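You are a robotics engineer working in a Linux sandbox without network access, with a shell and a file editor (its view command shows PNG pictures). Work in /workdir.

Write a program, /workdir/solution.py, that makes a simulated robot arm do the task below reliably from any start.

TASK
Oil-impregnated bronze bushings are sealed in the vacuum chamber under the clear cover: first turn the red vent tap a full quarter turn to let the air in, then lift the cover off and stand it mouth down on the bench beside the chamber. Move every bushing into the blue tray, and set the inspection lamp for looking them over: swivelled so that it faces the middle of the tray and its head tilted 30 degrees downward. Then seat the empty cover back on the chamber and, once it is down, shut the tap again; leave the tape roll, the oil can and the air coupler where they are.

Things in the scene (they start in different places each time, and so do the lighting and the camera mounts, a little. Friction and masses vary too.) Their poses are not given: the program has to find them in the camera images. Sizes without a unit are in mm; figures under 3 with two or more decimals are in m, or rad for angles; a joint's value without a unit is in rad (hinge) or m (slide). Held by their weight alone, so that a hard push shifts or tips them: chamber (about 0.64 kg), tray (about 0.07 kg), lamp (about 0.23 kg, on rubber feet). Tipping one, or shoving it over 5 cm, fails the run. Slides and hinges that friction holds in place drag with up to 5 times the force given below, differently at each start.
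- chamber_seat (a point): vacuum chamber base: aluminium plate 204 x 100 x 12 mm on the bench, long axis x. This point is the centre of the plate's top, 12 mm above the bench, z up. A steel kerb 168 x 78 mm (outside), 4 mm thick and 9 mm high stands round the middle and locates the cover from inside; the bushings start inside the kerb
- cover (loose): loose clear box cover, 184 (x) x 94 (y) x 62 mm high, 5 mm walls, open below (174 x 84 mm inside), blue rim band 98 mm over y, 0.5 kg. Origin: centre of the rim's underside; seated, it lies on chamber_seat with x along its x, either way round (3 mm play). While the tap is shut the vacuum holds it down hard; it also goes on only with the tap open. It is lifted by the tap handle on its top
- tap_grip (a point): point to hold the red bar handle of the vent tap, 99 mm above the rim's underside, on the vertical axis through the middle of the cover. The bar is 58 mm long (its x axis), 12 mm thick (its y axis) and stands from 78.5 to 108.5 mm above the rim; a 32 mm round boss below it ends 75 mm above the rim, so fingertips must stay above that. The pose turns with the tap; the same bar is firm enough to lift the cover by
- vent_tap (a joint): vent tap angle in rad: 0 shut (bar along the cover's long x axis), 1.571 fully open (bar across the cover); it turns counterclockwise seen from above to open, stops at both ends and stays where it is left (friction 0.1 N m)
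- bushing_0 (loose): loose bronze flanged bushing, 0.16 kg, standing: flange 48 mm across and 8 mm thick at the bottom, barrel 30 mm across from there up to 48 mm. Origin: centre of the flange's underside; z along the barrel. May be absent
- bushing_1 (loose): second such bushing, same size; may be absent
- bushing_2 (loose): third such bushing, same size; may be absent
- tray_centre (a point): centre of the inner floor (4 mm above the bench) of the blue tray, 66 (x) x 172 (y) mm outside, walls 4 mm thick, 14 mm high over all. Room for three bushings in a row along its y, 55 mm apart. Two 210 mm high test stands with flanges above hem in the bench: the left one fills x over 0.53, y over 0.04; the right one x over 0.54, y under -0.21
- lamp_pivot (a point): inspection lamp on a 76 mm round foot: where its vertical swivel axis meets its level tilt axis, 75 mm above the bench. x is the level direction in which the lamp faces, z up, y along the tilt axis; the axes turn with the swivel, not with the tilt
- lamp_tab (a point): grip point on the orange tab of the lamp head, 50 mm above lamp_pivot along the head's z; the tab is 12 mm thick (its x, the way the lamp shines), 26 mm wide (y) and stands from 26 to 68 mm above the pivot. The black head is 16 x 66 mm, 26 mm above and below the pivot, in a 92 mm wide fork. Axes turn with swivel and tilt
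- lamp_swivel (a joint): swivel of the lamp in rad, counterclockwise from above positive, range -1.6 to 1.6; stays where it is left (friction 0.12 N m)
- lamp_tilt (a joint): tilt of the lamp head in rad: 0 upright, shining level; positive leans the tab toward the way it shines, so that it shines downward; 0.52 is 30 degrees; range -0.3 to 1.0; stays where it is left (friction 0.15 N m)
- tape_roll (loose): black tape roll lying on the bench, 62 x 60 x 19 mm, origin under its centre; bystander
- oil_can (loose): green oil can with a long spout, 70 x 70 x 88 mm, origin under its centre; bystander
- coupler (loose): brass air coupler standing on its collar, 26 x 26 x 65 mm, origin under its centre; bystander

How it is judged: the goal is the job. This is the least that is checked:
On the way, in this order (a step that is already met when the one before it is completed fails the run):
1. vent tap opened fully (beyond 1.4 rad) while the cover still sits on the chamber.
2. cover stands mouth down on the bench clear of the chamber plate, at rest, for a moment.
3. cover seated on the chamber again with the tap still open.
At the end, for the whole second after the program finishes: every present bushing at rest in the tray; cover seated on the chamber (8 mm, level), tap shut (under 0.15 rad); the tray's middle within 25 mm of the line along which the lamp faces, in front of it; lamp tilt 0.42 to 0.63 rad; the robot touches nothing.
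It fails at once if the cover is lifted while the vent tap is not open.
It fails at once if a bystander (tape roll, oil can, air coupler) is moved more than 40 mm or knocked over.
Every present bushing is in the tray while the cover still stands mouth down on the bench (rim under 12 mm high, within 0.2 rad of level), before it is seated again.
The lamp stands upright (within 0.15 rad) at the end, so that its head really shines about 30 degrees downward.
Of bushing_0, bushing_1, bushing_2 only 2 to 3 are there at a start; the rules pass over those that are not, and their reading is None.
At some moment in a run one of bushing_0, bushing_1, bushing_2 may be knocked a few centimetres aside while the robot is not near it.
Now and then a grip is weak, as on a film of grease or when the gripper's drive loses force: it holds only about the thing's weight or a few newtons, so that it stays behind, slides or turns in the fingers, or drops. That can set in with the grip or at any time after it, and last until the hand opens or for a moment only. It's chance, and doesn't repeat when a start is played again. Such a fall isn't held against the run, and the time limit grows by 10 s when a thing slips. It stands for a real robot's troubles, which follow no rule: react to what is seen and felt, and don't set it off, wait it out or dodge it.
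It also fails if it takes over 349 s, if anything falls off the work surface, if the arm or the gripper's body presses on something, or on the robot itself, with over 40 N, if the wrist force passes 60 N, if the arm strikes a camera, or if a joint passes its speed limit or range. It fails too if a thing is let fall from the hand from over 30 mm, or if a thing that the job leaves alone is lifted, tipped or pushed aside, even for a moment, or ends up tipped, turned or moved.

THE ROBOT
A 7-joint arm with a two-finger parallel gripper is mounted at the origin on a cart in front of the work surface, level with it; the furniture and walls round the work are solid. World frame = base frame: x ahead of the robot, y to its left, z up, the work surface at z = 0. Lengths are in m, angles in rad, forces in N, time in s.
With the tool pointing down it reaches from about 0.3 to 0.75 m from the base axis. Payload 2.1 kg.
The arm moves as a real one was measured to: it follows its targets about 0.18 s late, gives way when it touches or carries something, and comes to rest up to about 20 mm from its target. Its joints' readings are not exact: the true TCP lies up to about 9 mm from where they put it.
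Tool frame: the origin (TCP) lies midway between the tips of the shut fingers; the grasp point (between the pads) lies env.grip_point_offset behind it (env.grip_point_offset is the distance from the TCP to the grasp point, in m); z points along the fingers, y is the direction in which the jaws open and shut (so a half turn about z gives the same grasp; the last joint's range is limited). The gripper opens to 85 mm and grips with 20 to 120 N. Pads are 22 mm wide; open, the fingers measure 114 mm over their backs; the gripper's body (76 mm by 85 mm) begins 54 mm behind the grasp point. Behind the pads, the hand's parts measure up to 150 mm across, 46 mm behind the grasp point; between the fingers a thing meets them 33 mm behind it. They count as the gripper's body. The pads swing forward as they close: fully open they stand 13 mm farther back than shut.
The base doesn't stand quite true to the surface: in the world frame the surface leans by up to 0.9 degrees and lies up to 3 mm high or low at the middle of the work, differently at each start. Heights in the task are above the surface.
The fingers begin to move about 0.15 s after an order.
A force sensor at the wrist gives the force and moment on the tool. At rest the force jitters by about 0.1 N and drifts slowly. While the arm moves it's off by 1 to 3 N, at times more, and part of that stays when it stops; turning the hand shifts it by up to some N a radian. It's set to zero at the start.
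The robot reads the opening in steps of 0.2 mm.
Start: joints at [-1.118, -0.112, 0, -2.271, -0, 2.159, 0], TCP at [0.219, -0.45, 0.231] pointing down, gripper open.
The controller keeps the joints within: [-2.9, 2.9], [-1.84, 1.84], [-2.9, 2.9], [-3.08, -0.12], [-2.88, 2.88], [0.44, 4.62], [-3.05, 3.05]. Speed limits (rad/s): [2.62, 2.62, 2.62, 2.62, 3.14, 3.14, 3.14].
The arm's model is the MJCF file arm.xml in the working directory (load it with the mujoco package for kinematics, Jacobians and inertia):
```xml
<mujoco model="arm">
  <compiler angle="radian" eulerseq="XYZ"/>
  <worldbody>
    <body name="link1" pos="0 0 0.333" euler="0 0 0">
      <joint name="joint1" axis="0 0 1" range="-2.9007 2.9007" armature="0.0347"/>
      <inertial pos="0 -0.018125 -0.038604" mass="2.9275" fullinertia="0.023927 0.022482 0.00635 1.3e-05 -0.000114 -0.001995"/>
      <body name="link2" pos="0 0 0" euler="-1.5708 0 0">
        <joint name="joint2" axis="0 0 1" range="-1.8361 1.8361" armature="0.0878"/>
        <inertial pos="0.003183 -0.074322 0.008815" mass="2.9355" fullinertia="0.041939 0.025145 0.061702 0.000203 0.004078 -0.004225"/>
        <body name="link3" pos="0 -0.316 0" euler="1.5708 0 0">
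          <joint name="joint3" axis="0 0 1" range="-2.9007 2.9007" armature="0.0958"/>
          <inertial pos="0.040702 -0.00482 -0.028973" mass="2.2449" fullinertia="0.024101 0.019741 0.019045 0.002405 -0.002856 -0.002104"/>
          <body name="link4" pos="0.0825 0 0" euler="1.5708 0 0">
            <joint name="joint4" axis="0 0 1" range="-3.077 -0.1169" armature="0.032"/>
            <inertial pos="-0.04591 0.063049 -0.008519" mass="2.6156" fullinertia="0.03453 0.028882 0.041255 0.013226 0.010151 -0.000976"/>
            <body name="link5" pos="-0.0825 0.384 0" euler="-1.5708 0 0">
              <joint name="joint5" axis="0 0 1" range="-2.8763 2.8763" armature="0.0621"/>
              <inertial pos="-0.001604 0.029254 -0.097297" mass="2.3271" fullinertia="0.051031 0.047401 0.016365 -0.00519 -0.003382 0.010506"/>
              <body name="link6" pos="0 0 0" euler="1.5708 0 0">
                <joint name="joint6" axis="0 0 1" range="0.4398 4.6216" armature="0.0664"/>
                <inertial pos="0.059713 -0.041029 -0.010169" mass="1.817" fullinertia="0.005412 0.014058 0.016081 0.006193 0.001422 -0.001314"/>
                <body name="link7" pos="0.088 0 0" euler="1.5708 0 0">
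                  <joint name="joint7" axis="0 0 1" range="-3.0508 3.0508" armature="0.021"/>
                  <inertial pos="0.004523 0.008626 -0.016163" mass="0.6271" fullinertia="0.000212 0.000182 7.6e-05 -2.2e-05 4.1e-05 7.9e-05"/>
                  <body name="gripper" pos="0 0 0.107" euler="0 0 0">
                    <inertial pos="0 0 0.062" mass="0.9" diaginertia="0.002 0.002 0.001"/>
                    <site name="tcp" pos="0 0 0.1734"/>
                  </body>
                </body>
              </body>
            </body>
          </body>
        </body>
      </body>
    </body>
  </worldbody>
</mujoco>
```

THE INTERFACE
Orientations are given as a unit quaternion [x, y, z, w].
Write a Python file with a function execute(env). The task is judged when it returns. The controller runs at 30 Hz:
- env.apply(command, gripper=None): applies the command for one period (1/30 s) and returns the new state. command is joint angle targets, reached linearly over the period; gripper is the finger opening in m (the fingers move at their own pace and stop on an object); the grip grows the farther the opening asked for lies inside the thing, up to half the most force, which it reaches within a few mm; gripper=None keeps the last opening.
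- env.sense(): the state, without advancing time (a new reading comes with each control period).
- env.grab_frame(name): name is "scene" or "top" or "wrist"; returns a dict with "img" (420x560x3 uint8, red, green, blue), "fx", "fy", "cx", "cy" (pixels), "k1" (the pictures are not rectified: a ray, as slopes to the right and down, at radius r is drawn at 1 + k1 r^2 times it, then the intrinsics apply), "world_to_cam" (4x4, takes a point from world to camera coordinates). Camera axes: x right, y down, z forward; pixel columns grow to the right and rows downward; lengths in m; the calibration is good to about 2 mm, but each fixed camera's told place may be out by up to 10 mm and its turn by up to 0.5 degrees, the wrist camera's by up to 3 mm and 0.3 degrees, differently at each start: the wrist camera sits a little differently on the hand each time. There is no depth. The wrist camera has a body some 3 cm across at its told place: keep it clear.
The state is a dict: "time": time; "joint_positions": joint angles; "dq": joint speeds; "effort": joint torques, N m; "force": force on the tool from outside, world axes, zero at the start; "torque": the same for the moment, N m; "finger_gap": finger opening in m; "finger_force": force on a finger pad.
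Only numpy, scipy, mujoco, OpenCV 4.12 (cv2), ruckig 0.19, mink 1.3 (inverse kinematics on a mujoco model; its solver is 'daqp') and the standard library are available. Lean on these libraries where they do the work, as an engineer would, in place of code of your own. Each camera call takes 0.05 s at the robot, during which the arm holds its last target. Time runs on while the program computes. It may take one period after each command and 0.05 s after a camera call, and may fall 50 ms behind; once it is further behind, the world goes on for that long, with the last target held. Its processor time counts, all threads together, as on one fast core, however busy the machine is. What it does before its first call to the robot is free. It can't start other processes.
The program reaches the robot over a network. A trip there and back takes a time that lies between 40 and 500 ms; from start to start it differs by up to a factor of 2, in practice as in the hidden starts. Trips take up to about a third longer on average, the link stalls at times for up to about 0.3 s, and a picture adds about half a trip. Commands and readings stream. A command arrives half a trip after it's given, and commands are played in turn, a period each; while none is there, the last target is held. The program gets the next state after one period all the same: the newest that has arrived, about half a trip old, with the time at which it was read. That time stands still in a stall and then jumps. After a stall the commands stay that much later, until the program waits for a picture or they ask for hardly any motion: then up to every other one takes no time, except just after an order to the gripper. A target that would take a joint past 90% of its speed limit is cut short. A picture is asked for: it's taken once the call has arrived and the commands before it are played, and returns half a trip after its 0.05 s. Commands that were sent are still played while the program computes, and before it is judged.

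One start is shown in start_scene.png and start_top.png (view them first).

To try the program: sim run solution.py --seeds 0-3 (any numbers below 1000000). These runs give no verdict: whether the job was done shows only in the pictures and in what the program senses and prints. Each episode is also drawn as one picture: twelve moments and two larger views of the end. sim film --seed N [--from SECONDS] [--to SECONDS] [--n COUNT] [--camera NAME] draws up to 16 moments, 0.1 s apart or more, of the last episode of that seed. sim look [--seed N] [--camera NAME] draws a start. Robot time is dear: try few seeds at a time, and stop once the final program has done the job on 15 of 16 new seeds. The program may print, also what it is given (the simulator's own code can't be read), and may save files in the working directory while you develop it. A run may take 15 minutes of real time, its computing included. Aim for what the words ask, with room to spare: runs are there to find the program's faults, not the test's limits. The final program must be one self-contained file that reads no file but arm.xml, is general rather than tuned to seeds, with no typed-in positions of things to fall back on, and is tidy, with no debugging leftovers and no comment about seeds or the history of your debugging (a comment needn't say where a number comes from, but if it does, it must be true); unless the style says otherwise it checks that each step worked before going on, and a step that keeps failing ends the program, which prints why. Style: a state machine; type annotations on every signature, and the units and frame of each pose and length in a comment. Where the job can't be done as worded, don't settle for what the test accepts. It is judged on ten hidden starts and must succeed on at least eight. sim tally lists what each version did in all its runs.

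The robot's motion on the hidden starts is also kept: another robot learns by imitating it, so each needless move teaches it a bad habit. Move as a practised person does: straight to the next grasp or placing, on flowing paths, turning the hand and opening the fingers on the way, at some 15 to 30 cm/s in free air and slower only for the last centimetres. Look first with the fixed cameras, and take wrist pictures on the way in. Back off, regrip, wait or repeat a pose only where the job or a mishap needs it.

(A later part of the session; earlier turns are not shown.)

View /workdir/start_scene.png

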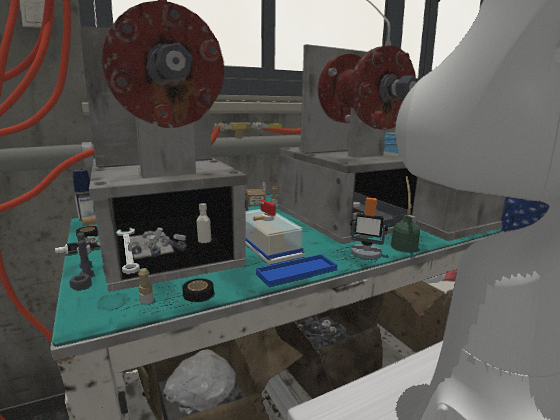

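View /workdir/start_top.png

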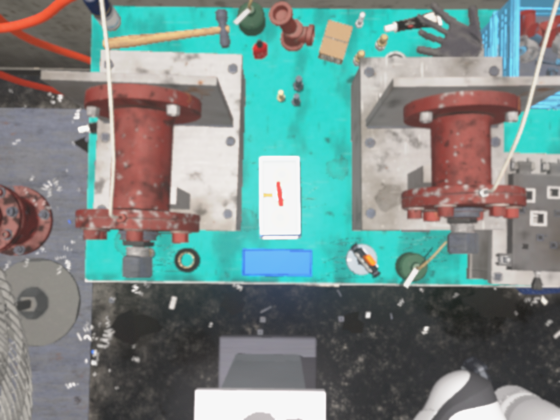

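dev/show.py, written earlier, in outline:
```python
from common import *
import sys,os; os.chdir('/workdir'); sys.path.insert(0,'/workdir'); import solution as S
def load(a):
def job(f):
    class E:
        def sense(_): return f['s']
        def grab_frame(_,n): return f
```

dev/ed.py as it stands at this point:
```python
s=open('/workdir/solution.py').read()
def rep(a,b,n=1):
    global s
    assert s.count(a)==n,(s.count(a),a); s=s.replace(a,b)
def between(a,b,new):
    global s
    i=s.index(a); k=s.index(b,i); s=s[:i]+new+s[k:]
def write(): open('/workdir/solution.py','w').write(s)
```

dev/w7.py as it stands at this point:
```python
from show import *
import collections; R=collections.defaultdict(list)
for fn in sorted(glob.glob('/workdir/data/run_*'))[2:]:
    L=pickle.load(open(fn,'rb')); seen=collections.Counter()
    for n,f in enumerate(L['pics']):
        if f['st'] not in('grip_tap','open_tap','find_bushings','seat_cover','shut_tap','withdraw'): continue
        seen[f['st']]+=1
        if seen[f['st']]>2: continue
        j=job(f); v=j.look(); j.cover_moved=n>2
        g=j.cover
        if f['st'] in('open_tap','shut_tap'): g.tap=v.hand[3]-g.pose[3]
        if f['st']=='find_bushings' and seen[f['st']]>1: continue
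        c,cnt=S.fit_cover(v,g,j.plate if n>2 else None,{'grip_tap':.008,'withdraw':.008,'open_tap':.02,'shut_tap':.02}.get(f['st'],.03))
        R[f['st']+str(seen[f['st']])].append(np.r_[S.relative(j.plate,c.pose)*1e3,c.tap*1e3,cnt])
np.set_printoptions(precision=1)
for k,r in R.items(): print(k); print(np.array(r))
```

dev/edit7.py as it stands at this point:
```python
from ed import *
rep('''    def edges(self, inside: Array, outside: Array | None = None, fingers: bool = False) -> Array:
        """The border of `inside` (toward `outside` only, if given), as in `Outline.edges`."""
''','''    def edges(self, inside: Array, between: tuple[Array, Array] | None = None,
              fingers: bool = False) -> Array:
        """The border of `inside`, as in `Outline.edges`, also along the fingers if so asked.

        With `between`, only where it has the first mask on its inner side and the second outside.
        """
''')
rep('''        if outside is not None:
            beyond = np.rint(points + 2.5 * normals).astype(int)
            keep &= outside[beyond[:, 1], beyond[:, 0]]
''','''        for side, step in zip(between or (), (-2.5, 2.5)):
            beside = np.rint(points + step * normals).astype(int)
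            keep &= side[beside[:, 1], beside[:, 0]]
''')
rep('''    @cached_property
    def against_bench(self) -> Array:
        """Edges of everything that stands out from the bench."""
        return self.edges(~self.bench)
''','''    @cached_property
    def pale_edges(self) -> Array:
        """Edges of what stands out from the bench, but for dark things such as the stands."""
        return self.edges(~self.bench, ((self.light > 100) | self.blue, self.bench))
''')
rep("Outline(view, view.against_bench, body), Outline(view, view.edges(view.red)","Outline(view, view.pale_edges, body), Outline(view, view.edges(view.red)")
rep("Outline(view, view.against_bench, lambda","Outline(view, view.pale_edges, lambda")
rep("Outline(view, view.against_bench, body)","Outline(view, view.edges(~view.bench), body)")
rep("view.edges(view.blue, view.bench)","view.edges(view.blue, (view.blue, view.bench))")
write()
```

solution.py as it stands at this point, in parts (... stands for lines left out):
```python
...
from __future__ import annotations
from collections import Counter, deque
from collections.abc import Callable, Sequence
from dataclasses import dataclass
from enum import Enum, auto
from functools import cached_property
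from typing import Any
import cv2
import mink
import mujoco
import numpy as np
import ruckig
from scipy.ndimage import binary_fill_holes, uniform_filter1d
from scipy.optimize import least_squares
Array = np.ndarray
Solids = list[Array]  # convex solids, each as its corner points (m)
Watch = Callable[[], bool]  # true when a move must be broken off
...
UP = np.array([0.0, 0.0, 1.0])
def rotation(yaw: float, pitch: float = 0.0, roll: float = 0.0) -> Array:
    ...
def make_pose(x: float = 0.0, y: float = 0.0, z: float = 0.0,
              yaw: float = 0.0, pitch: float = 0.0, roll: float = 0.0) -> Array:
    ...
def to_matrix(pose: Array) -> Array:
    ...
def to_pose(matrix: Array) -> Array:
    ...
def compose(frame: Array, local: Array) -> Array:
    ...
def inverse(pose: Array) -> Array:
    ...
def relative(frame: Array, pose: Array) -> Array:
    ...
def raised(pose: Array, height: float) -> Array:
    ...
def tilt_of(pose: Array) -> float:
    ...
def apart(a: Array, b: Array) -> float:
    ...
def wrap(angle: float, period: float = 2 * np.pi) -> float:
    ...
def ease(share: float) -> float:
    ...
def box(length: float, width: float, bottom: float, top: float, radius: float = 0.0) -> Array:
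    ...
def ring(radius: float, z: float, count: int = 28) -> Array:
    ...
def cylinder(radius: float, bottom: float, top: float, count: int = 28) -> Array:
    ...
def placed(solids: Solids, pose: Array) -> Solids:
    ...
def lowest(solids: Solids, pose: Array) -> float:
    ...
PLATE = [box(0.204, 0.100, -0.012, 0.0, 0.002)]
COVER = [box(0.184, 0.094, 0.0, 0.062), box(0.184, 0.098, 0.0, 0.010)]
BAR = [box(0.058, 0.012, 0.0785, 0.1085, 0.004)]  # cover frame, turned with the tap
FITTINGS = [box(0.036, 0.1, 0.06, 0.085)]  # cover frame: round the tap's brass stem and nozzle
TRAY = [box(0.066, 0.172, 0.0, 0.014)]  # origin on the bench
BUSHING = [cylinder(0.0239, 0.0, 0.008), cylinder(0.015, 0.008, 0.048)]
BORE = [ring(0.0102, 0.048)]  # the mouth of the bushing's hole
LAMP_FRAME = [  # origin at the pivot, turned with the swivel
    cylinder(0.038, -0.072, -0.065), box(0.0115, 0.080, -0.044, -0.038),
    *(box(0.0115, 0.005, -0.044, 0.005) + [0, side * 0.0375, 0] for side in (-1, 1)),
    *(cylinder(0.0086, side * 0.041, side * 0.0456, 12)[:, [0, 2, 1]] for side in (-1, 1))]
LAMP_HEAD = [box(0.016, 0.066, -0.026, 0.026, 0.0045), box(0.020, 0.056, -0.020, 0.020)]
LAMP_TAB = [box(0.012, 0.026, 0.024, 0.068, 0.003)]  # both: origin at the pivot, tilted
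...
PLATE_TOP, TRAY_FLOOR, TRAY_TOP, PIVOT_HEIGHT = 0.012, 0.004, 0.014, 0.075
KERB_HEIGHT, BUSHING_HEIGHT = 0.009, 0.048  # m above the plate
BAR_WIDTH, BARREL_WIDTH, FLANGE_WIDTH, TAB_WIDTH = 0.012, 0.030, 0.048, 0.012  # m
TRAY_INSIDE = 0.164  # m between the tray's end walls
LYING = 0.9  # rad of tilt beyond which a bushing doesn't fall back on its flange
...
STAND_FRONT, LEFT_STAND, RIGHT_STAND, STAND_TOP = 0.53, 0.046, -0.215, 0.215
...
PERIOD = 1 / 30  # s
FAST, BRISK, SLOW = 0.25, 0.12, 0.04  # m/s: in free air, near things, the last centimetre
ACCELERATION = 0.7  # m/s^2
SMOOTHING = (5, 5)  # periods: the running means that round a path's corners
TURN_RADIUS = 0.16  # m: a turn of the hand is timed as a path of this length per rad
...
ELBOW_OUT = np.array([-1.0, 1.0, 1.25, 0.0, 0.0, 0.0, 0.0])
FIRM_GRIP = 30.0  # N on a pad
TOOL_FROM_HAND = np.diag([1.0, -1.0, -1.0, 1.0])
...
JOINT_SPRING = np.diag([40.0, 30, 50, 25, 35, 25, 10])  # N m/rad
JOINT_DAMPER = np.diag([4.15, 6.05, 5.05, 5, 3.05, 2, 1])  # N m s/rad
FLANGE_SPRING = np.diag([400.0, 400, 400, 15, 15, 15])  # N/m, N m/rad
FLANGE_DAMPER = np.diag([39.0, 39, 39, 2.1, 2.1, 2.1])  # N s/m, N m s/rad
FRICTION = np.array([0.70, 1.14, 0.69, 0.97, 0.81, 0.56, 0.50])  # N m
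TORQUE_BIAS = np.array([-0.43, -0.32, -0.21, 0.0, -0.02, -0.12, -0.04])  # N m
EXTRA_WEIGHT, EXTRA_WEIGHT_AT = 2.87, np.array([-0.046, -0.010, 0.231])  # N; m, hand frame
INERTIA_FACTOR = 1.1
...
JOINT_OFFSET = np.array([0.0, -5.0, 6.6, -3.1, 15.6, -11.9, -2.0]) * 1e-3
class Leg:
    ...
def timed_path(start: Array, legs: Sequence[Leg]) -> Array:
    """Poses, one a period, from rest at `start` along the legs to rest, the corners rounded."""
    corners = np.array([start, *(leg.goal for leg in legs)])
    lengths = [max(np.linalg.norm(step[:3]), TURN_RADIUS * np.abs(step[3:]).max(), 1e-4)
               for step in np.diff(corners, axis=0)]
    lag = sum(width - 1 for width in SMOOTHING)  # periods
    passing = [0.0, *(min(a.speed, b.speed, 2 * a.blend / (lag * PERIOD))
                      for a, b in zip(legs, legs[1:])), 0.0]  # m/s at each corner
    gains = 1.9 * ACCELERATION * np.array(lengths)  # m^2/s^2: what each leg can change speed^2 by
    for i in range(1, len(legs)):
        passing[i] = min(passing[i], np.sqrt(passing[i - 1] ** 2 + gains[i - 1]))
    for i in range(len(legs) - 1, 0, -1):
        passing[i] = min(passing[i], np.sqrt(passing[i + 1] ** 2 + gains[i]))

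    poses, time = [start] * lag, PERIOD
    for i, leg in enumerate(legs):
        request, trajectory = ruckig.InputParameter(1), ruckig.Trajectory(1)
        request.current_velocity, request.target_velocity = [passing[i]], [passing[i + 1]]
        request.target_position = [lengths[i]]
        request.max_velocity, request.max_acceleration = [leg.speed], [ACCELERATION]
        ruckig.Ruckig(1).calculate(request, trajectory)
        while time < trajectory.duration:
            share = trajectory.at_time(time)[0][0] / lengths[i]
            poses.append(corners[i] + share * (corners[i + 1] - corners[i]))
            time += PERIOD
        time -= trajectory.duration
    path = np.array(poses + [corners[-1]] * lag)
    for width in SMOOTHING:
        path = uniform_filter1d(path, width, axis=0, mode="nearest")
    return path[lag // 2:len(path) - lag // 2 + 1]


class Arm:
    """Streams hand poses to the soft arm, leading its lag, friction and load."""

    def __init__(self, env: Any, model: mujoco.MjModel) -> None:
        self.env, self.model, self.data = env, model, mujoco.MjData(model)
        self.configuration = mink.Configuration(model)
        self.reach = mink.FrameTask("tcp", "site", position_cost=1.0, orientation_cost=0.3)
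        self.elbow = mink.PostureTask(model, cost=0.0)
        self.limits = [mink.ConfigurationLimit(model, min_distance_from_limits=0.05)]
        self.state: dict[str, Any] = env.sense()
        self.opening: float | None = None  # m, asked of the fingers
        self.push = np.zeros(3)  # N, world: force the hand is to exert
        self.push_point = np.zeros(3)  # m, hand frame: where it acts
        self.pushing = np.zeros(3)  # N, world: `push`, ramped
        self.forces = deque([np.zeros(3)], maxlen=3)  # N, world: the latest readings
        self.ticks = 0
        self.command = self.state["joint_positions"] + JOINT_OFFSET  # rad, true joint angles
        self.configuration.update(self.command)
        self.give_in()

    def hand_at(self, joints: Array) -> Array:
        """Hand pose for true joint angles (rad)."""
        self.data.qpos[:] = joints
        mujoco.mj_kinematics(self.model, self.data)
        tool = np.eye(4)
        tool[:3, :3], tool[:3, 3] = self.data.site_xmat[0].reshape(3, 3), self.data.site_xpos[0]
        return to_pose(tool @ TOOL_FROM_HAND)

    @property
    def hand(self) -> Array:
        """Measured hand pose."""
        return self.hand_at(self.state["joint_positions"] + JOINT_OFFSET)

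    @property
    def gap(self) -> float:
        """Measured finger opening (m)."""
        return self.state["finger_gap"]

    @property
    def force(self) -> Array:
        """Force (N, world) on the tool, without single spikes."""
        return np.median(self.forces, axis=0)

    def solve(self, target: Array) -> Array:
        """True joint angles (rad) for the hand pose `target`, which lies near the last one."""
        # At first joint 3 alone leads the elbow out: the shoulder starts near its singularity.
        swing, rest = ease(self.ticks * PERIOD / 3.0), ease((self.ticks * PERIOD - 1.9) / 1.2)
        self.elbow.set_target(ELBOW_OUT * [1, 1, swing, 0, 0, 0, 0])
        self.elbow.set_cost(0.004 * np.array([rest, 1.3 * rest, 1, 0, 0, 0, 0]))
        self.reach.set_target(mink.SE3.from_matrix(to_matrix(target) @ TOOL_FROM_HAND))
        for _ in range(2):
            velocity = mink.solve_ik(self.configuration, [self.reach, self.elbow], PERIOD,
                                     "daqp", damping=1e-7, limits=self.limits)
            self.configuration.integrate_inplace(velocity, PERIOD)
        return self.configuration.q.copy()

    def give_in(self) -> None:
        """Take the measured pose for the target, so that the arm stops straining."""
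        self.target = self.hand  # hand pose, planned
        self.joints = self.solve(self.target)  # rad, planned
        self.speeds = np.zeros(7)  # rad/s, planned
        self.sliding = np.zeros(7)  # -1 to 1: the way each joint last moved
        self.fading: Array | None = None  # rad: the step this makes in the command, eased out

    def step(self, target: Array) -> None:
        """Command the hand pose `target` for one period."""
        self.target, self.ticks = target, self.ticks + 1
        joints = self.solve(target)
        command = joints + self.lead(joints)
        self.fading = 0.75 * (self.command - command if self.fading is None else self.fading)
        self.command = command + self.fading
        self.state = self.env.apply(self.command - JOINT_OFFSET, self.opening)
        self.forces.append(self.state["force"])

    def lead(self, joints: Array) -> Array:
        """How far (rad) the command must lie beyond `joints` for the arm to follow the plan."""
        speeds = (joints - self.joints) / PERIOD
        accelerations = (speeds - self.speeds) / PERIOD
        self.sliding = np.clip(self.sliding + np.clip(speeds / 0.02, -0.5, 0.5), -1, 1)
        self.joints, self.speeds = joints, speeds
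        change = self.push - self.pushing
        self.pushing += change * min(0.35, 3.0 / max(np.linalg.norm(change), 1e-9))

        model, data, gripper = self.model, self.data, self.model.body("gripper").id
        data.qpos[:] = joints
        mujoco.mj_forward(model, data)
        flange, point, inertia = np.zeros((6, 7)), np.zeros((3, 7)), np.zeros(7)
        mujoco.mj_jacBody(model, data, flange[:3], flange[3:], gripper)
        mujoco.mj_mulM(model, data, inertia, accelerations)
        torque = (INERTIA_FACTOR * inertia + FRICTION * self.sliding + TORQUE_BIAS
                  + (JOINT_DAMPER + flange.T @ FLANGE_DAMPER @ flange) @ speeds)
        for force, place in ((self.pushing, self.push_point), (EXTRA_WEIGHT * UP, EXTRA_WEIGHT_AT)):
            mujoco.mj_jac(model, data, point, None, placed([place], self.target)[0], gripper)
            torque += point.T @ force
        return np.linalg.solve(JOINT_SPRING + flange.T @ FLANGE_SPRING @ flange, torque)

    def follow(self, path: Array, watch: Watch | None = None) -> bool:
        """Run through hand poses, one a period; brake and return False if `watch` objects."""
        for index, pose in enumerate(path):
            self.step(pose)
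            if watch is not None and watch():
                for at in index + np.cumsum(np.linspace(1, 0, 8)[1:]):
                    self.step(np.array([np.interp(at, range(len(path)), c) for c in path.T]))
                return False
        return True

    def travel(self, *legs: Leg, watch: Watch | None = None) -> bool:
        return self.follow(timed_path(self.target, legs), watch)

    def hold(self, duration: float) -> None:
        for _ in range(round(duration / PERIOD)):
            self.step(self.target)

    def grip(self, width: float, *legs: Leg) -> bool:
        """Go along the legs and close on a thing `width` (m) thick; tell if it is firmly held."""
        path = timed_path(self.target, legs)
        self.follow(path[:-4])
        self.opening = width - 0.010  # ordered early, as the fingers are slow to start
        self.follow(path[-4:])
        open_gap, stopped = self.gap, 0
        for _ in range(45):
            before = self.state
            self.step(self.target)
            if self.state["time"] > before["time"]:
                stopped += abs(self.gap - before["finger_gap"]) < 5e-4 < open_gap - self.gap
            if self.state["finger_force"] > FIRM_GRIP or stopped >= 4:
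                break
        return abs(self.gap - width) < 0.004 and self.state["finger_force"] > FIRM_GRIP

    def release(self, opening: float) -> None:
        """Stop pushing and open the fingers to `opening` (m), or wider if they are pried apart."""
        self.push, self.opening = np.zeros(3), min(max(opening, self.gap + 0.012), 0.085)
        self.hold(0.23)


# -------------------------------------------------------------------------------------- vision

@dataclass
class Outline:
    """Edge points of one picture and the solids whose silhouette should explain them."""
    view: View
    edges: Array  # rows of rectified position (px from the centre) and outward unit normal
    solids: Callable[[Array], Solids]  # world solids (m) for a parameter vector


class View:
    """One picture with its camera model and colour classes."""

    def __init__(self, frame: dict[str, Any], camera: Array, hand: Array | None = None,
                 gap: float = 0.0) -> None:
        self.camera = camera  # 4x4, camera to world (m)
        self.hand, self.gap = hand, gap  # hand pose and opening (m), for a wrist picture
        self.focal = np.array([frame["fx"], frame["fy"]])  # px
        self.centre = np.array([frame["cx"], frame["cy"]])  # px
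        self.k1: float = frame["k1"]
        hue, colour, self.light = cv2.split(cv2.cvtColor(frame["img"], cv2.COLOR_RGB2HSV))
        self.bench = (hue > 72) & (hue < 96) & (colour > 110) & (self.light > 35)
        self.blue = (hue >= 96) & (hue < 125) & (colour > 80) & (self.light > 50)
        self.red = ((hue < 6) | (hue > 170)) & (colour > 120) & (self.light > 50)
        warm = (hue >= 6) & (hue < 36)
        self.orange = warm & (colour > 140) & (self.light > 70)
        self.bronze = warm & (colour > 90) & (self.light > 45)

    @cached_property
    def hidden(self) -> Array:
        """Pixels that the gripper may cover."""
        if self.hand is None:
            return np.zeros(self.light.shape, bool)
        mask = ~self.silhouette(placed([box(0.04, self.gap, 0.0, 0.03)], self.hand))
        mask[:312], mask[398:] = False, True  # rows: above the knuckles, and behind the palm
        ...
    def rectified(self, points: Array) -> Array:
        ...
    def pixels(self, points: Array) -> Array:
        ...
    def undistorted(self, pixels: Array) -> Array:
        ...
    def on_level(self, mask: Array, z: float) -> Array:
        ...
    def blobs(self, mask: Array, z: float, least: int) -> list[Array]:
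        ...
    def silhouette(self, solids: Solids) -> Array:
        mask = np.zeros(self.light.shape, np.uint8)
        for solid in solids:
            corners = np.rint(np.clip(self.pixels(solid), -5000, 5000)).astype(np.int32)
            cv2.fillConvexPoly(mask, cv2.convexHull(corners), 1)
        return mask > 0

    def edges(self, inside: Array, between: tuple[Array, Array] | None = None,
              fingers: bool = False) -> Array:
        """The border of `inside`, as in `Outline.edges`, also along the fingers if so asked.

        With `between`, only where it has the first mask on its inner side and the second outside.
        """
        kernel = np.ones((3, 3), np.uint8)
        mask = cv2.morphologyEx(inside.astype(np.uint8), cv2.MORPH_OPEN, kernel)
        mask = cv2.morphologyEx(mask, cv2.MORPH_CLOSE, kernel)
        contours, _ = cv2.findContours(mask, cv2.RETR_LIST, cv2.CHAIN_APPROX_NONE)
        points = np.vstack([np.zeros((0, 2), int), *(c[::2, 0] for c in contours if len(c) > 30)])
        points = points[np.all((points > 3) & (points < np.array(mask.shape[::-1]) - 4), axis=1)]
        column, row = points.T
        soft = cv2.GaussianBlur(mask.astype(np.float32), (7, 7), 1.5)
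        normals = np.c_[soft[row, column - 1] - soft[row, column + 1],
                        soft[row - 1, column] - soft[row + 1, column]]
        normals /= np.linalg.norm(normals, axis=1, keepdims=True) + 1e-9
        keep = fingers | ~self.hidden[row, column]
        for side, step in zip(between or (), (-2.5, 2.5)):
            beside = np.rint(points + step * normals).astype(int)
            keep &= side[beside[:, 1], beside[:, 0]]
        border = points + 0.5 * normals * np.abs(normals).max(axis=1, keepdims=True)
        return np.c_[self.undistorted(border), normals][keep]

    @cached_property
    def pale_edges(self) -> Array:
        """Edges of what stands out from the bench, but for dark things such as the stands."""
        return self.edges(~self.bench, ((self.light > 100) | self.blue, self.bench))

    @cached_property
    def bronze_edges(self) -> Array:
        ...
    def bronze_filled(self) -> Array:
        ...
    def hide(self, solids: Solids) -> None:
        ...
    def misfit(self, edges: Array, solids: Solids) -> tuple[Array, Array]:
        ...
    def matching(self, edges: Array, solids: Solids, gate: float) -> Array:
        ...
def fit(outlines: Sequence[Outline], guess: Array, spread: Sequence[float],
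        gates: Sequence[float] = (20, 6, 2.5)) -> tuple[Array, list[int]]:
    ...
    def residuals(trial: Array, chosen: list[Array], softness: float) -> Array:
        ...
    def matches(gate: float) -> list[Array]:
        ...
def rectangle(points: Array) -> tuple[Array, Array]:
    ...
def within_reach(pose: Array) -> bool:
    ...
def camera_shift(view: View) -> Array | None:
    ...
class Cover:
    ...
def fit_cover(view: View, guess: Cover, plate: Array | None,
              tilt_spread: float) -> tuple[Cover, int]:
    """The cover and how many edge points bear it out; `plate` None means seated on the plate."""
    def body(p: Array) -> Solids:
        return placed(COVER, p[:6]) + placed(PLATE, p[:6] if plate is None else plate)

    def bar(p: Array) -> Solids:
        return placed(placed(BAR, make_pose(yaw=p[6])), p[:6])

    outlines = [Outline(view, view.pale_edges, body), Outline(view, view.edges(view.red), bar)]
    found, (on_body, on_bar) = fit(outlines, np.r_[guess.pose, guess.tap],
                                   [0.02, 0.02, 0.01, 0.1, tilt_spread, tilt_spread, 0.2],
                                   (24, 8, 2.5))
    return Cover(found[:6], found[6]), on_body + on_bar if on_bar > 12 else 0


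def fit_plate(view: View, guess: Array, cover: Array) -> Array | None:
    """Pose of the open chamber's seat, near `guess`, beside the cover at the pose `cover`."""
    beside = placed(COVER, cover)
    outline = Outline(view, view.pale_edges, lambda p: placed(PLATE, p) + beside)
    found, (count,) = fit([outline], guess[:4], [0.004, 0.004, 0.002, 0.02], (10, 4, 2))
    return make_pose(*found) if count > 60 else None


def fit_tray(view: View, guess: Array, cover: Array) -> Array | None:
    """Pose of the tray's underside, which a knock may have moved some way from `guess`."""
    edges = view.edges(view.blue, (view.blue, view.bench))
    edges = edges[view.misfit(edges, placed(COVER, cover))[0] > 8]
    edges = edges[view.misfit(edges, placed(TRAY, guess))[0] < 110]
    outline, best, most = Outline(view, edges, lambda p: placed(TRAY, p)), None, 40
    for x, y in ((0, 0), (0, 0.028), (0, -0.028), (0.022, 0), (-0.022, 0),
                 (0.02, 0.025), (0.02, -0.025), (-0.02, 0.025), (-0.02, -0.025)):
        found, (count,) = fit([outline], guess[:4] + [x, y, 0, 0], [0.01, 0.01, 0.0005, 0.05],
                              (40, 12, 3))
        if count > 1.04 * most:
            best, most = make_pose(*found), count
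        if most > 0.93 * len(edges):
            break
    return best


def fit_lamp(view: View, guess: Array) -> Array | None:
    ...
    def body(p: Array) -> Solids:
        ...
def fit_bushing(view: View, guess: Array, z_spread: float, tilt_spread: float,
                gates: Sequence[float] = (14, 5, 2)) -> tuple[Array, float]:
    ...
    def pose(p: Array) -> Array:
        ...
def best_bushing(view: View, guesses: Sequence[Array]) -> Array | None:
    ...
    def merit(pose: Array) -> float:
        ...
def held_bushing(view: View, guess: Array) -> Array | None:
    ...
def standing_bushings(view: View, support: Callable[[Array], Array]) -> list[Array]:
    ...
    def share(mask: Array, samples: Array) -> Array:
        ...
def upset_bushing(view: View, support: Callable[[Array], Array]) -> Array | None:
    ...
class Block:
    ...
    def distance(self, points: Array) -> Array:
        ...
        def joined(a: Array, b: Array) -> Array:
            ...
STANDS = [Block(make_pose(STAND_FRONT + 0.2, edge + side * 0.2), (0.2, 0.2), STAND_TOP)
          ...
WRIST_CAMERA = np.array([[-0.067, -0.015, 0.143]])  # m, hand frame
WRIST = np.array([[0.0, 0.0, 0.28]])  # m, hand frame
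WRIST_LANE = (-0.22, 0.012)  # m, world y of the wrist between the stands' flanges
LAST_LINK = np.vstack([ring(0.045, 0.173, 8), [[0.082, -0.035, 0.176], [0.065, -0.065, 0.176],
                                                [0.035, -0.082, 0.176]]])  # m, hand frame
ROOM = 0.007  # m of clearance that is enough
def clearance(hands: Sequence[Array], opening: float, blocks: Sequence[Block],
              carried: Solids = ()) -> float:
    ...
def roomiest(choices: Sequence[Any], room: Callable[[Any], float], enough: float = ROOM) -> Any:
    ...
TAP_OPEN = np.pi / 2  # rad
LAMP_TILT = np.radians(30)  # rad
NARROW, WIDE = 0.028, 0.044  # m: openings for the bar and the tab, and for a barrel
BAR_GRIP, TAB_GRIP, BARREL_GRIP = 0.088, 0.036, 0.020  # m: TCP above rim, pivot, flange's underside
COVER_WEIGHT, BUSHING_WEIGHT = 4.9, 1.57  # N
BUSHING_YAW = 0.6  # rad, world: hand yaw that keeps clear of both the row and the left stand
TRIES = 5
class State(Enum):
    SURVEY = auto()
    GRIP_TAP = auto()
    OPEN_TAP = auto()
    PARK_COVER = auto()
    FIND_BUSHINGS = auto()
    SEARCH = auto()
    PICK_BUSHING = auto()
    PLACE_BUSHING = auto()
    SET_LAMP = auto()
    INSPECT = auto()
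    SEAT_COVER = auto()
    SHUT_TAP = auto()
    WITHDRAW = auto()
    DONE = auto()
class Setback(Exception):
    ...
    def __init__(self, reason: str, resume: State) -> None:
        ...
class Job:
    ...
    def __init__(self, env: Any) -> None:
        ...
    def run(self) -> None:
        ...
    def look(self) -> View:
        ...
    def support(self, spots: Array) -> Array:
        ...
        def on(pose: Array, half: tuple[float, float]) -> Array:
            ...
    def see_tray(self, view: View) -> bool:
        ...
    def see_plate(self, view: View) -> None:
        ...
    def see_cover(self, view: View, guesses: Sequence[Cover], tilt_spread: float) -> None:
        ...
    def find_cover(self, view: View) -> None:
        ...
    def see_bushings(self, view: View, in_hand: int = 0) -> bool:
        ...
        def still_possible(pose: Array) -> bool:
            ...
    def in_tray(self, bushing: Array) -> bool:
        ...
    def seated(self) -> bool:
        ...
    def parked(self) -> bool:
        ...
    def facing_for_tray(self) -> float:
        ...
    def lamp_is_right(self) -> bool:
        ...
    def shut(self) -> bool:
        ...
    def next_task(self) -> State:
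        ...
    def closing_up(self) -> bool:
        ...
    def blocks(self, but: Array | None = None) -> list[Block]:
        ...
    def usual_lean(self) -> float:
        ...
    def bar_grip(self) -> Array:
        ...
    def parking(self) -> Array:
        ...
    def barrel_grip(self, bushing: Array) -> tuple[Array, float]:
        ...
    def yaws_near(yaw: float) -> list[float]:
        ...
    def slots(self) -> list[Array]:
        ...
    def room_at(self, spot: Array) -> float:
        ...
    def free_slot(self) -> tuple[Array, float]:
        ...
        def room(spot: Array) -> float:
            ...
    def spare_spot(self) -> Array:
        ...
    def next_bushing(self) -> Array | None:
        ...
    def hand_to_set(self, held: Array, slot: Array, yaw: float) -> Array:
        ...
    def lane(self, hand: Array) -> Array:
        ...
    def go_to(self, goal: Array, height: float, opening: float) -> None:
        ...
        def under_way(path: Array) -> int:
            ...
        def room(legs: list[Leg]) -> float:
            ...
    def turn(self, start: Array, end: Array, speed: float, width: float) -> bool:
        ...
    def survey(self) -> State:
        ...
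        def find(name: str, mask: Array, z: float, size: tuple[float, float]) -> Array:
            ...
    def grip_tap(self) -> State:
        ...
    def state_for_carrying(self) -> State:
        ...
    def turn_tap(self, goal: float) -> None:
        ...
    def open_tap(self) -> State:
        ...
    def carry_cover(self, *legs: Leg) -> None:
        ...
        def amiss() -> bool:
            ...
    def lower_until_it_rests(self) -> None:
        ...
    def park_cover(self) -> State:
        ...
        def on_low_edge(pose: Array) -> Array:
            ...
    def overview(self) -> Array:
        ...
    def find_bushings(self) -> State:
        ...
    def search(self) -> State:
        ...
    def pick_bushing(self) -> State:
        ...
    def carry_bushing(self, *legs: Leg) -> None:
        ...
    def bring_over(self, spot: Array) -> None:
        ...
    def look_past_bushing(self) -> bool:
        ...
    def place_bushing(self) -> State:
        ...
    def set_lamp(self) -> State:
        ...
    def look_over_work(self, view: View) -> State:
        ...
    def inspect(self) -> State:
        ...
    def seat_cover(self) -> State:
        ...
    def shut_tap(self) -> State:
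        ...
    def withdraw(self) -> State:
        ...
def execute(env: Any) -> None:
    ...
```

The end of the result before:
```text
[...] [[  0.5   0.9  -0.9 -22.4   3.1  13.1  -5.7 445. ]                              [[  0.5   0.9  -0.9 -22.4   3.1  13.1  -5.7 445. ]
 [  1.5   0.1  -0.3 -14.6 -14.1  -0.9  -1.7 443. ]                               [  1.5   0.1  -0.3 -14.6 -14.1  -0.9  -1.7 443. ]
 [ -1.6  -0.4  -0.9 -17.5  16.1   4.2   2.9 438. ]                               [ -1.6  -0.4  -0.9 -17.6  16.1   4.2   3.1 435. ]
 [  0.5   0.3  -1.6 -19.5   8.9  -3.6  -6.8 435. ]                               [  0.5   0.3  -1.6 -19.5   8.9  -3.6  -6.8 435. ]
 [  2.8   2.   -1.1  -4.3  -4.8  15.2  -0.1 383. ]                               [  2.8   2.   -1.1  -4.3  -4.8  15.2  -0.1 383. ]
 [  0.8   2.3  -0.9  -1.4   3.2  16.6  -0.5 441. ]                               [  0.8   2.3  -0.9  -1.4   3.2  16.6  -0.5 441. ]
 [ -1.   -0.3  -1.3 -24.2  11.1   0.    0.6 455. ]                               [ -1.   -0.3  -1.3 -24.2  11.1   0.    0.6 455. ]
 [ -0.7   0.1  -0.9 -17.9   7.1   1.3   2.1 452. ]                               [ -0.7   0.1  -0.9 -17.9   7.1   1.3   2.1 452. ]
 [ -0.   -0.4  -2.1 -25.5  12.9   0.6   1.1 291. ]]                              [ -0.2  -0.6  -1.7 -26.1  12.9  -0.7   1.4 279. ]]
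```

```bash
cd /workdir/dev; cat > w8.py <<'E'
from show import *
L=load(sys.argv[1]); f=L['pics'][4]; j=job(f); v=j.look(); k=2
im=cv2.resize(f['img'],None,fx=k,fy=k)
def dots(e,col):
    sl=e[:,:2]/v.focal; px=sl*(1+v.k1*(sl**2).sum(1,keepdims=True))*v.focal+v.centre
    for p in px: cv2.circle(im,tuple(((p+.5)*k).astype(int).tolist()),1,col,-1)
dots(v.pale_edges,(255,0,0)); dots(v.edges(v.red),(0,0,0)); c=j.cover
draw(v,im,S.placed(S.COVER,c.pose)+S.placed(S.placed(S.BAR,S.make_pose(yaw=c.tap)),c.pose),k=k); save('a',im)
for gates in((24,),(24,8),(24,8,2.5),(8,2.5),(12,4,2)):
    body=lambda p:S.placed(S.COVER,p[:6])+S.placed(S.PLATE,j.plate); bar=lambda p:S.placed(S.placed(S.BAR,S.make_pose(yaw=p[6])),p[:6])
    print(gates,S.fit([S.Outline(v,v.pale_edges,body),S.Outline(v,v.edges(v.red),bar)],np.r_[c.pose,c.tap],[.02,.02,.01,.1,.03,.03,.2],gates))
E
python w8.py -1
```

View /workdir/pics/a.png

```text
(24,) (array([ 0.6594, -0.1563, -0.0134,  0.0213, -0.0365,  0.0519,  1.5529]), [376, 60])
(24, 8) (array([ 0.6612, -0.1564, -0.0166,  0.0215, -0.0501,  0.0627,  1.5537]), [371, 77])
(24, 8, 2.5) (array([ 0.6628, -0.1564, -0.019 ,  0.0175, -0.0633,  0.078 ,  1.5688]), [359, 89])
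(8, 2.5) (array([ 0.6628, -0.1564, -0.0188,  0.0174, -0.0628,  0.0773,  1.568 ]), [360, 87])
(12, 4, 2) (array([ 0.6633, -0.1564, -0.0197,  0.0167, -0.0661,  0.0829,  1.5682]), [359, 89])
```

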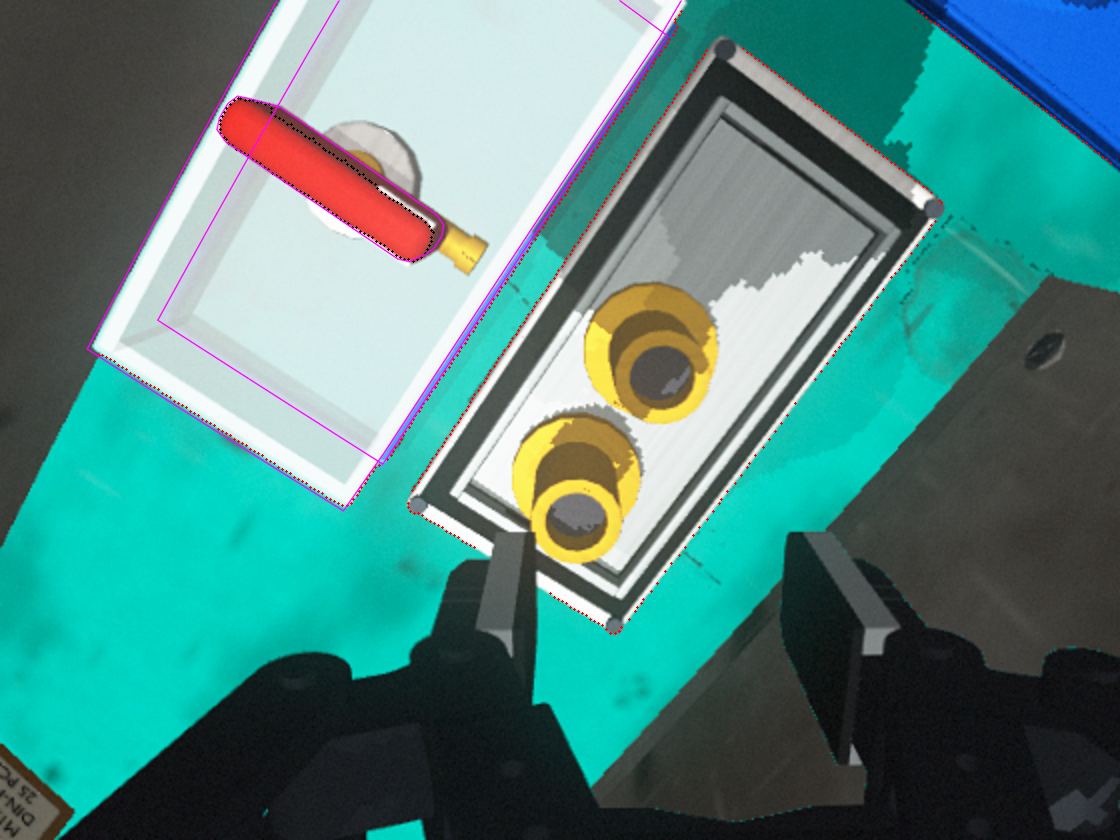

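```bash
cd /workdir/dev; cat > edit8.py <<'E'
from ed import *
between('''    def edges(self, inside''','''        kernel = np.ones((3, 3)''','''    def edges(self, inside: Array, outside: Array | None = None, fingers: bool = False) -> Array:
        """The border of `inside` (toward `outside` only, if given), as in `Outline.edges`."""
''')
rep('''        for side, step in zip(between or (), (-2.5, 2.5)):
            beside = np.rint(points + step * normals).astype(int)
            keep &= side[beside[:, 1], beside[:, 0]]
''','''        if outside is not None:
            beyond = np.rint(points + 2.5 * normals).astype(int)
            keep &= outside[beyond[:, 1], beyond[:, 0]]
''')
between('''    @cached_property
    def pale_edges''','''    @cached_property
    def bronze_edges''','''    def chamber_edges(self, plate: Array) -> Array:
        """Edges of the cover and of the plate, at about that pose, against bench and stands."""
        on_plate = self.silhouette(placed([box(0.21, 0.106, -0.012, 0.0)], plate))
        return self.edges(~self.bench & ((self.light > 115) | self.blue | self.red | on_plate))

    def bar_edges(self) -> Array:
        """Edges of the red patches, each made convex so as to take in its highlights."""
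        mask = np.zeros(self.light.shape, np.uint8)
        patches, _ = cv2.findContours(self.red.view(np.uint8), cv2.RETR_EXTERNAL,
                                      cv2.CHAIN_APPROX_SIMPLE)
        for patch in patches:
            cv2.fillConvexPoly(mask, cv2.convexHull(patch), 1)
        return self.edges(mask, (self.light > 115) | self.bench)

''')
rep('''    outlines = [Outline(view, view.pale_edges, body), Outline(view, view.edges(view.red), bar)]
''','''    outlines = [Outline(view, view.chamber_edges(guess.pose if plate is None else plate), body),
                Outline(view, view.bar_edges(), bar)]
''')
rep("Outline(view, view.pale_edges, lambda","Outline(view, view.chamber_edges(guess), lambda")
rep("view.edges(view.blue, (view.blue, view.bench))","view.edges(view.blue, view.bench)")
rep("(colour > 120) & (self.light > 50)","(colour > 120) & (self.light > 35)")
write()
E
python edit8.py; python w7.py >/tmp/o2; paste /tmp/o1 /tmp/o2 | expand -t 80
```

```text
grip_tap1                                                                       grip_tap1
[[ -6.3  -0.5  -1.4   0.2   1.2   8.8  72.2 449. ]                              [[ -6.3  -0.7  -1.4   0.1   1.2   5.6  77.8 460. ]
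 [  2.3   7.7  -1.1   0.5 -13.3  -1.6 147.5 421. ]                               [  2.3   7.6  -1.2   0.6 -12.6  -3.6 151.1 428. ]
 [  6.2 -13.3  -0.9   1.9  15.1  -2.9  50.2 393. ]                               [  6.2 -13.4  -0.9   3.1  14.8  -3.6  41.2 436. ]
 [  8.7  -1.    2.   12.3   8.8  -5.2 142.  433. ]                               [  8.8  -1.    2.   12.5   8.3  -5.4 141.3 435. ]
 [ -0.4   2.9   1.5   2.5  -5.6   8.7  26.1 446. ]                               [ -0.3   2.8   1.4   2.   -7.9   8.1  26.6 429. ]
 [  3.7   3.   -1.1  -0.6   3.5  10.3  45.1 424. ]                               [  3.8   3.   -1.   -0.7   2.3  11.7  41.1 427. ]
 [ -0.8   5.5   2.9   0.9   9.4  -2.1  16.3 451. ]                               [ -0.8   5.2   3.    0.2   9.7  -5.1  17.5 455. ]
 [  0.8   5.5  -0.8   6.9   4.8  -0.6  59.3 428. ]                               [  0.9   5.5  -0.8   6.4   3.8  -1.1  58.9 433. ]
 [ -0.6   4.3   3.1  -0.2   9.4  -2.   16.  452. ]                               [ -0.7   4.    3.3  -0.9  10.6  -5.6  17.2 457. ]
 [-10.2  -3.5  -0.4  -0.   15.7  -4.7 120.8 406. ]]                              [-10.1  -3.5  -0.5  -0.   14.8  -4.8 119.4 408. ]]
open_tap1                                                                       open_tap1
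[[   0.    -0.3    0.5    2.2    1.6   -2.8 1589.   325. ]                      [[   0.    -0.3    0.5    2.2    0.7   -1.9 1592.6  318. ]
 [   0.4   -0.1    1.6    8.5   -6.1    3.4 1586.6  319. ]                       [   2.1   -0.1   -1.     9.1  -29.3    0.  1588.1  307. ]
 [   0.3   -0.     0.1    0.2    7.1  -14.4 1591.7  380. ]                       [   0.4   -0.1    0.1    0.6    5.   -11.  1600.8  374. ]
 [  -0.2   -1.5    1.     2.9  -21.3  -22.2 1687.5  371. ]                       [  -0.6   -1.5    0.4    2.1    3.1  -24.5 1589.7  364. ]
 [  -0.6   -1.3    0.1    2.9  -23.2   -4.4 1641.9  391. ]                       [  -0.8   -1.3   -0.1    2.9   -8.8   -5.5 1584.6  372. ]
 [  -0.1   -1.9    0.9    3.3  -31.7  -14.9 1696.2  388. ]                       [  -0.5   -1.9    0.3    3.    -4.3  -16.2 1589.6  394. ]
 [  -1.7    1.     0.1    2.8    3.9  -10.9 1594.8  374. ]                       [  -1.7    1.     0.2    2.2    2.7   -8.6 1601.2  366. ]
 [  -0.2   -1.     1.2   -1.1    9.8  -18.9 1588.5  345. ]                       [  -0.1   -1.     1.1   -1.3    6.9  -17.9 1593.   350. ]
 [  -0.1   -0.1   -0.1    3.8    3.9   -8.1 1593.4  374. ]                       [  -0.1   -0.1   -0.1    3.7    2.9   -6.1 1599.   377. ]
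 [   0.1   -0.9   -0.5    3.8    6.8  -29.5 1591.3  346. ]]                      [   0.1   -0.9   -0.4    4.5    5.9  -19.9 1595.9  354. ]]
find_bushings1                                                                  find_bushings1
[[   0.8 -110.7  -15.1   33.3   -5.8   21.  1577.1  552. ]                      [[   0.  -110.7  -13.8   32.6    0.7   18.1 1576.5  636. ]
 [   1.2 -111.9  -14.4   10.8  -22.6   11.9 1577.   553. ]                       [   0.3 -112.   -12.9   10.9  -14.3    8.1 1575.2  641. ]
 [  -0.2 -112.2  -12.2   13.7    7.6    7.9 1575.9  716. ]                       [  -0.9 -112.1  -11.3   13.4   13.6    5.8 1574.1  705. ]
 [   0.7 -110.2  -12.6   34.3    2.4    6.8 1577.3  455. ]                       [  -0.2 -110.2  -11.4   34.3    9.4    4.5 1574.9  538. ]
 [   3.  -109.6  -14.4   27.8  -14.1   24.5 1576.7  470. ]                       [   2.1 -109.5  -13.1   27.7   -6.9   21.2 1576.9  469. ]
 [   0.6 -109.4  -14.1   21.4   -5.2   23.1 1579.7  457. ]                       [  -0.2 -109.4  -13.1   21.7    1.5   20.2 1575.3  465. ]
 [   1.1 -112.1  -12.8   27.5    5.    11.6 1577.1  589. ]                       [   0.4 -112.1  -11.6   26.8   10.9    8.1 1575.6  671. ]
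 [  -0.7 -110.7  -13.7   15.8    1.1    9.5 1576.2  674. ]                       [  -1.4 -110.6  -12.6   16.1    6.8    7.3 1574.2  673. ]
 [   0.  -112.1  -13.4   24.5    4.1   12.5 1577.7  615. ]                       [  -1.  -112.1  -11.8   24.8   12.5    7.6 1574.7  700. ]
 [   9.7 -112.   -30.4  -11.7  -62.4   78.7 1566.4  497. ]]                      [  -1.3 -112.   -11.8  -13.4   11.9    5.9 1574.1  643. ]]
grip_tap2                                                                       grip_tap2
[[   0.3 -112.1  -14.3   32.    -0.1   13.  1565.2  762. ]                      [[   0.4 -112.   -14.5   32.1   -0.3   13.5 1568.9  780. ]
 [   1.5 -111.5  -13.8   15.5  -17.6    9.9 1566.4  765. ]                       [   1.5 -111.5  -13.8   15.7  -18.9   10.1 1575.3  782. ]
 [  -0.1 -112.3  -13.3   15.6   10.7   -0.7 1572.4  780. ]                       [   0.  -112.3  -13.2   15.7    9.8   -0.5 1575.1  790. ]
 [  -1.  -112.1  -13.2   34.7   11.     2.6 1564.3  767. ]                       [  -0.9 -112.   -13.1   34.8    7.7    4.5 1576.4  779. ]
 [   0.1 -112.4  -15.    27.    -4.4   15.4 1569.7  591. ]                       [   0.3 -112.2  -15.    27.1   -9.7   19.4 1578.5  594. ]
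 [  -0.9 -112.5  -14.7   20.3    0.5   15.2 1569.   684. ]                       [  -1.  -112.5  -14.8   21.2    0.3   15.9 1575.2  685. ]
 [  -0.  -111.9  -13.9   31.9    9.3    8.  1565.2  785. ]                       [   0.1 -111.9  -13.8   32.2    5.1    8.7 1576.7  795. ]
 [  -1.3 -112.2  -13.2   16.5    7.9    0.3 1573.8  713. ]                       [  -1.2 -112.1  -13.    16.7    6.3    1.4 1576.2  724. ]
 [   0.2 -112.1  -13.5   29.9    7.9    8.2 1571.7  777. ]                       [   0.2 -112.1  -13.5   29.9    7.7    8.1 1569.8  783. ]
 [   3.5  -52.9   71.9   -4.8    3.1  -12.8 1593.8   20. ]]                      [   3.6  -52.3   72.    -3.7    3.1  -12.8 1597.8   18. ]]
seat_cover1                                                                     seat_cover1
[[  -0.8    1.7   28.3   -3.6   10.     0.5 1570.3  326. ]                      [[  -0.8    1.7   28.3   -3.9    8.4    1.4 1571.7  335. ]
 [   0.2    0.2   26.2   -3.3   -6.3   -6.4 1577.1  326. ]                       [  -0.1    0.3   26.9   -3.1   -1.7   -4.1 1576.3  360. ]
 [  -1.     1.6   28.8    1.4   14.1    0.  1571.8  356. ]                       [  -1.9    1.6   30.3    1.1   24.7    3.7 1570.4  363. ]
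 [  -0.8    1.1   26.8   -0.3   -4.3   -9.7 1576.   425. ]                       [  -0.8    1.2   26.9   -0.7   -4.1   -7.5 1575.2  417. ]
 [  -1.3    1.9   26.6    1.9   -1.5    2.1 1577.2  428. ]                       [  -1.2    2.3   26.8    1.8   -8.8    8.  1597.7  406. ]
 [  -0.9    1.9   27.2   -2.4  -30.5   -1.2 1681.9  368. ]                       [  -1.3    1.8   26.8   -2.4   -5.    -3.3 1583.4  406. ]
 [  -1.4    1.4   29.1   -1.1   14.8   -2.7 1569.6  354. ]                       [  -0.2    1.3   27.1   -1.    -3.2   -5.8 1577.   365. ]
 [   0.2    1.3   27.    -1.    -0.6   -4.5 1579.8  367. ]                       [   0.2    1.5   27.    -1.6   -2.2   -1.1 1584.4  357. ]
 [  -0.8    1.3   28.     1.5    7.5   -5.5 1574.3  347. ]]                      [  -1.1    1.4   28.5    1.6   10.4   -3.3 1576.1  353. ]]
seat_cover2                                                                     seat_cover2
[[  -0.4   -0.1    1.1    0.9   13.8    7.9 1566.   346. ]                      [[  -1.8    0.1    3.6    1.6   29.7   15.  1563.9  352. ]
 [   1.3   -0.1    1.6    0.5   -1.     0.9 1572.4  336. ]                       [  -0.3   -1.6    4.1   -2.3   17.4  -11.9 1575.5  329. ]
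 [  -0.2   -0.9   -0.7    2.4    1.7   -2.4 1573.8  443. ]                       [  -0.1   -0.8   -0.6    1.9    0.7   -0.3 1577.2  434. ]
 [  -0.1   -0.7   -0.7    0.8  -16.6   -2.4 1660.3  428. ]                       [  -0.4   -0.7   -1.1    0.9    4.4   -3.7 1575.9  422. ]
 [   1.2    0.2   -0.4    0.8  -18.9   11.  1622.9  430. ]                       [   1.1    0.2   -0.5    0.5  -12.3   10.6 1589.5  410. ]
 [   0.4    0.2   -0.3    0.6  -29.3   12.8 1686.4  433. ]                       [   0.     0.1   -0.7    1.4   -7.5    8.8 1588.2  434. ]
 [  -0.6   -0.8   -1.2    1.1    4.5   -3.9 1576.6  391. ]                       [  -0.6   -0.4   -0.9    1.7    5.     1.7 1576.8  426. ]
 [  -0.6   -0.9   -0.9    0.9    5.8   -8.9 1576.3  372. ]                       [  -3.3    0.     4.2    0.1   41.3   13.  1569.   364. ]
 [  -0.2   -0.7   -0.7    2.1    4.5   -3.7 1575.4  437. ]]                      [  -0.2   -0.6   -0.7    1.9    3.3   -2.1 1578.4  432. ]]
shut_tap1                                                                       shut_tap1
[[  0.1   0.2  -1.6 -19.2   9.    7.7  -4.  444. ]                              [[  0.2   0.2  -1.7 -19.5   6.8   6.9   1.3 437. ]
 [  0.9   0.1  -0.8 -13.6  -9.   -4.8   1.4 446. ]                               [  1.    0.   -0.8 -13.4 -10.4  -5.9   4.6 435. ]
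 [ -1.9  -1.1  -1.6 -13.6  21.9  -5.9   0.5 420. ]                               [ -1.6  -1.3  -1.6 -12.9  16.3  -8.7   4.  449. ]
 [ -0.   -1.3  -1.5 -12.1  14.4 -38.6  69.5 431. ]                               [ -0.1   0.1  -2.  -14.5  14.   -9.6  -2.4 435. ]
 [  2.3   1.2  -1.2  -1.7  -0.9   7.6   5.6 455. ]                               [  2.4   0.8  -1.1  -1.   -2.9  -0.3  19.  443. ]
 [  1.1  -0.4  -0.4   3.7   0.5 -33.4 106.5 436. ]                               [  0.7   1.3  -1.1   1.3   5.4   3.   13.8 447. ]
 [ -1.6  -0.7  -1.8 -21.3  18.4  -8.3   3.1 452. ]                               [ -1.6  -0.8  -1.7 -21.9  16.6  -8.7   6.1 447. ]
 [ -1.2  -0.7  -1.5 -13.1  14.8  -7.3   4.6 460. ]                               [ -1.   -0.8  -1.4 -13.5  10.4  -8.8   6.9 453. ]
 [ -1.3  -0.8  -1.5 -20.4  16.8  -7.1   3.1 444. ]]                              [ -1.2  -1.   -1.4 -20.7  14.7 -10.9   8.  439. ]]
withdraw1                                                                       withdraw1
[[  0.5   0.9  -0.9 -22.4   3.1  13.1  -5.7 445. ]                              [[  0.5   0.8  -0.9 -22.5   2.6  11.1  -0.7 457. ]
 [  1.5   0.1  -0.3 -14.6 -14.1  -0.9  -1.7 443. ]                               [  1.5   0.1  -0.4 -14.7 -14.5  -2.5  -3.6 444. ]
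 [ -1.6  -0.4  -0.9 -17.5  16.1   4.2   2.9 438. ]                               [ -1.6  -0.5  -1.  -17.   14.9   1.9   3.6 465. ]
 [  0.5   0.3  -1.6 -19.5   8.9  -3.6  -6.8 435. ]                               [  0.5   0.1  -1.5 -19.7   8.   -6.9  -1.1 448. ]
 [  2.8   2.   -1.1  -4.3  -4.8  15.2  -0.1 383. ]                               [  2.8   1.8  -1.   -5.2  -4.8  12.6  -2.7 371. ]
 [  0.8   2.3  -0.9  -1.4   3.2  16.6  -0.5 441. ]                               [  0.8   2.1  -0.8  -1.4   3.5  13.6   3.  450. ]
 [ -1.   -0.3  -1.3 -24.2  11.1   0.    0.6 455. ]                               [ -1.1  -0.6  -1.2 -24.9  11.1  -5.   -1.1 463. ]
 [ -0.7   0.1  -0.9 -17.9   7.1   1.3   2.1 452. ]                               [ -0.7  -0.2  -0.8 -18.3   6.9  -3.3   1.4 462. ]
 [ -0.   -0.4  -2.1 -25.5  12.9   0.6   1.1 291. ]]                              [ -0.9  -1.   -0.8 -25.6  14.7  -4.8  -0.7 291. ]]
```

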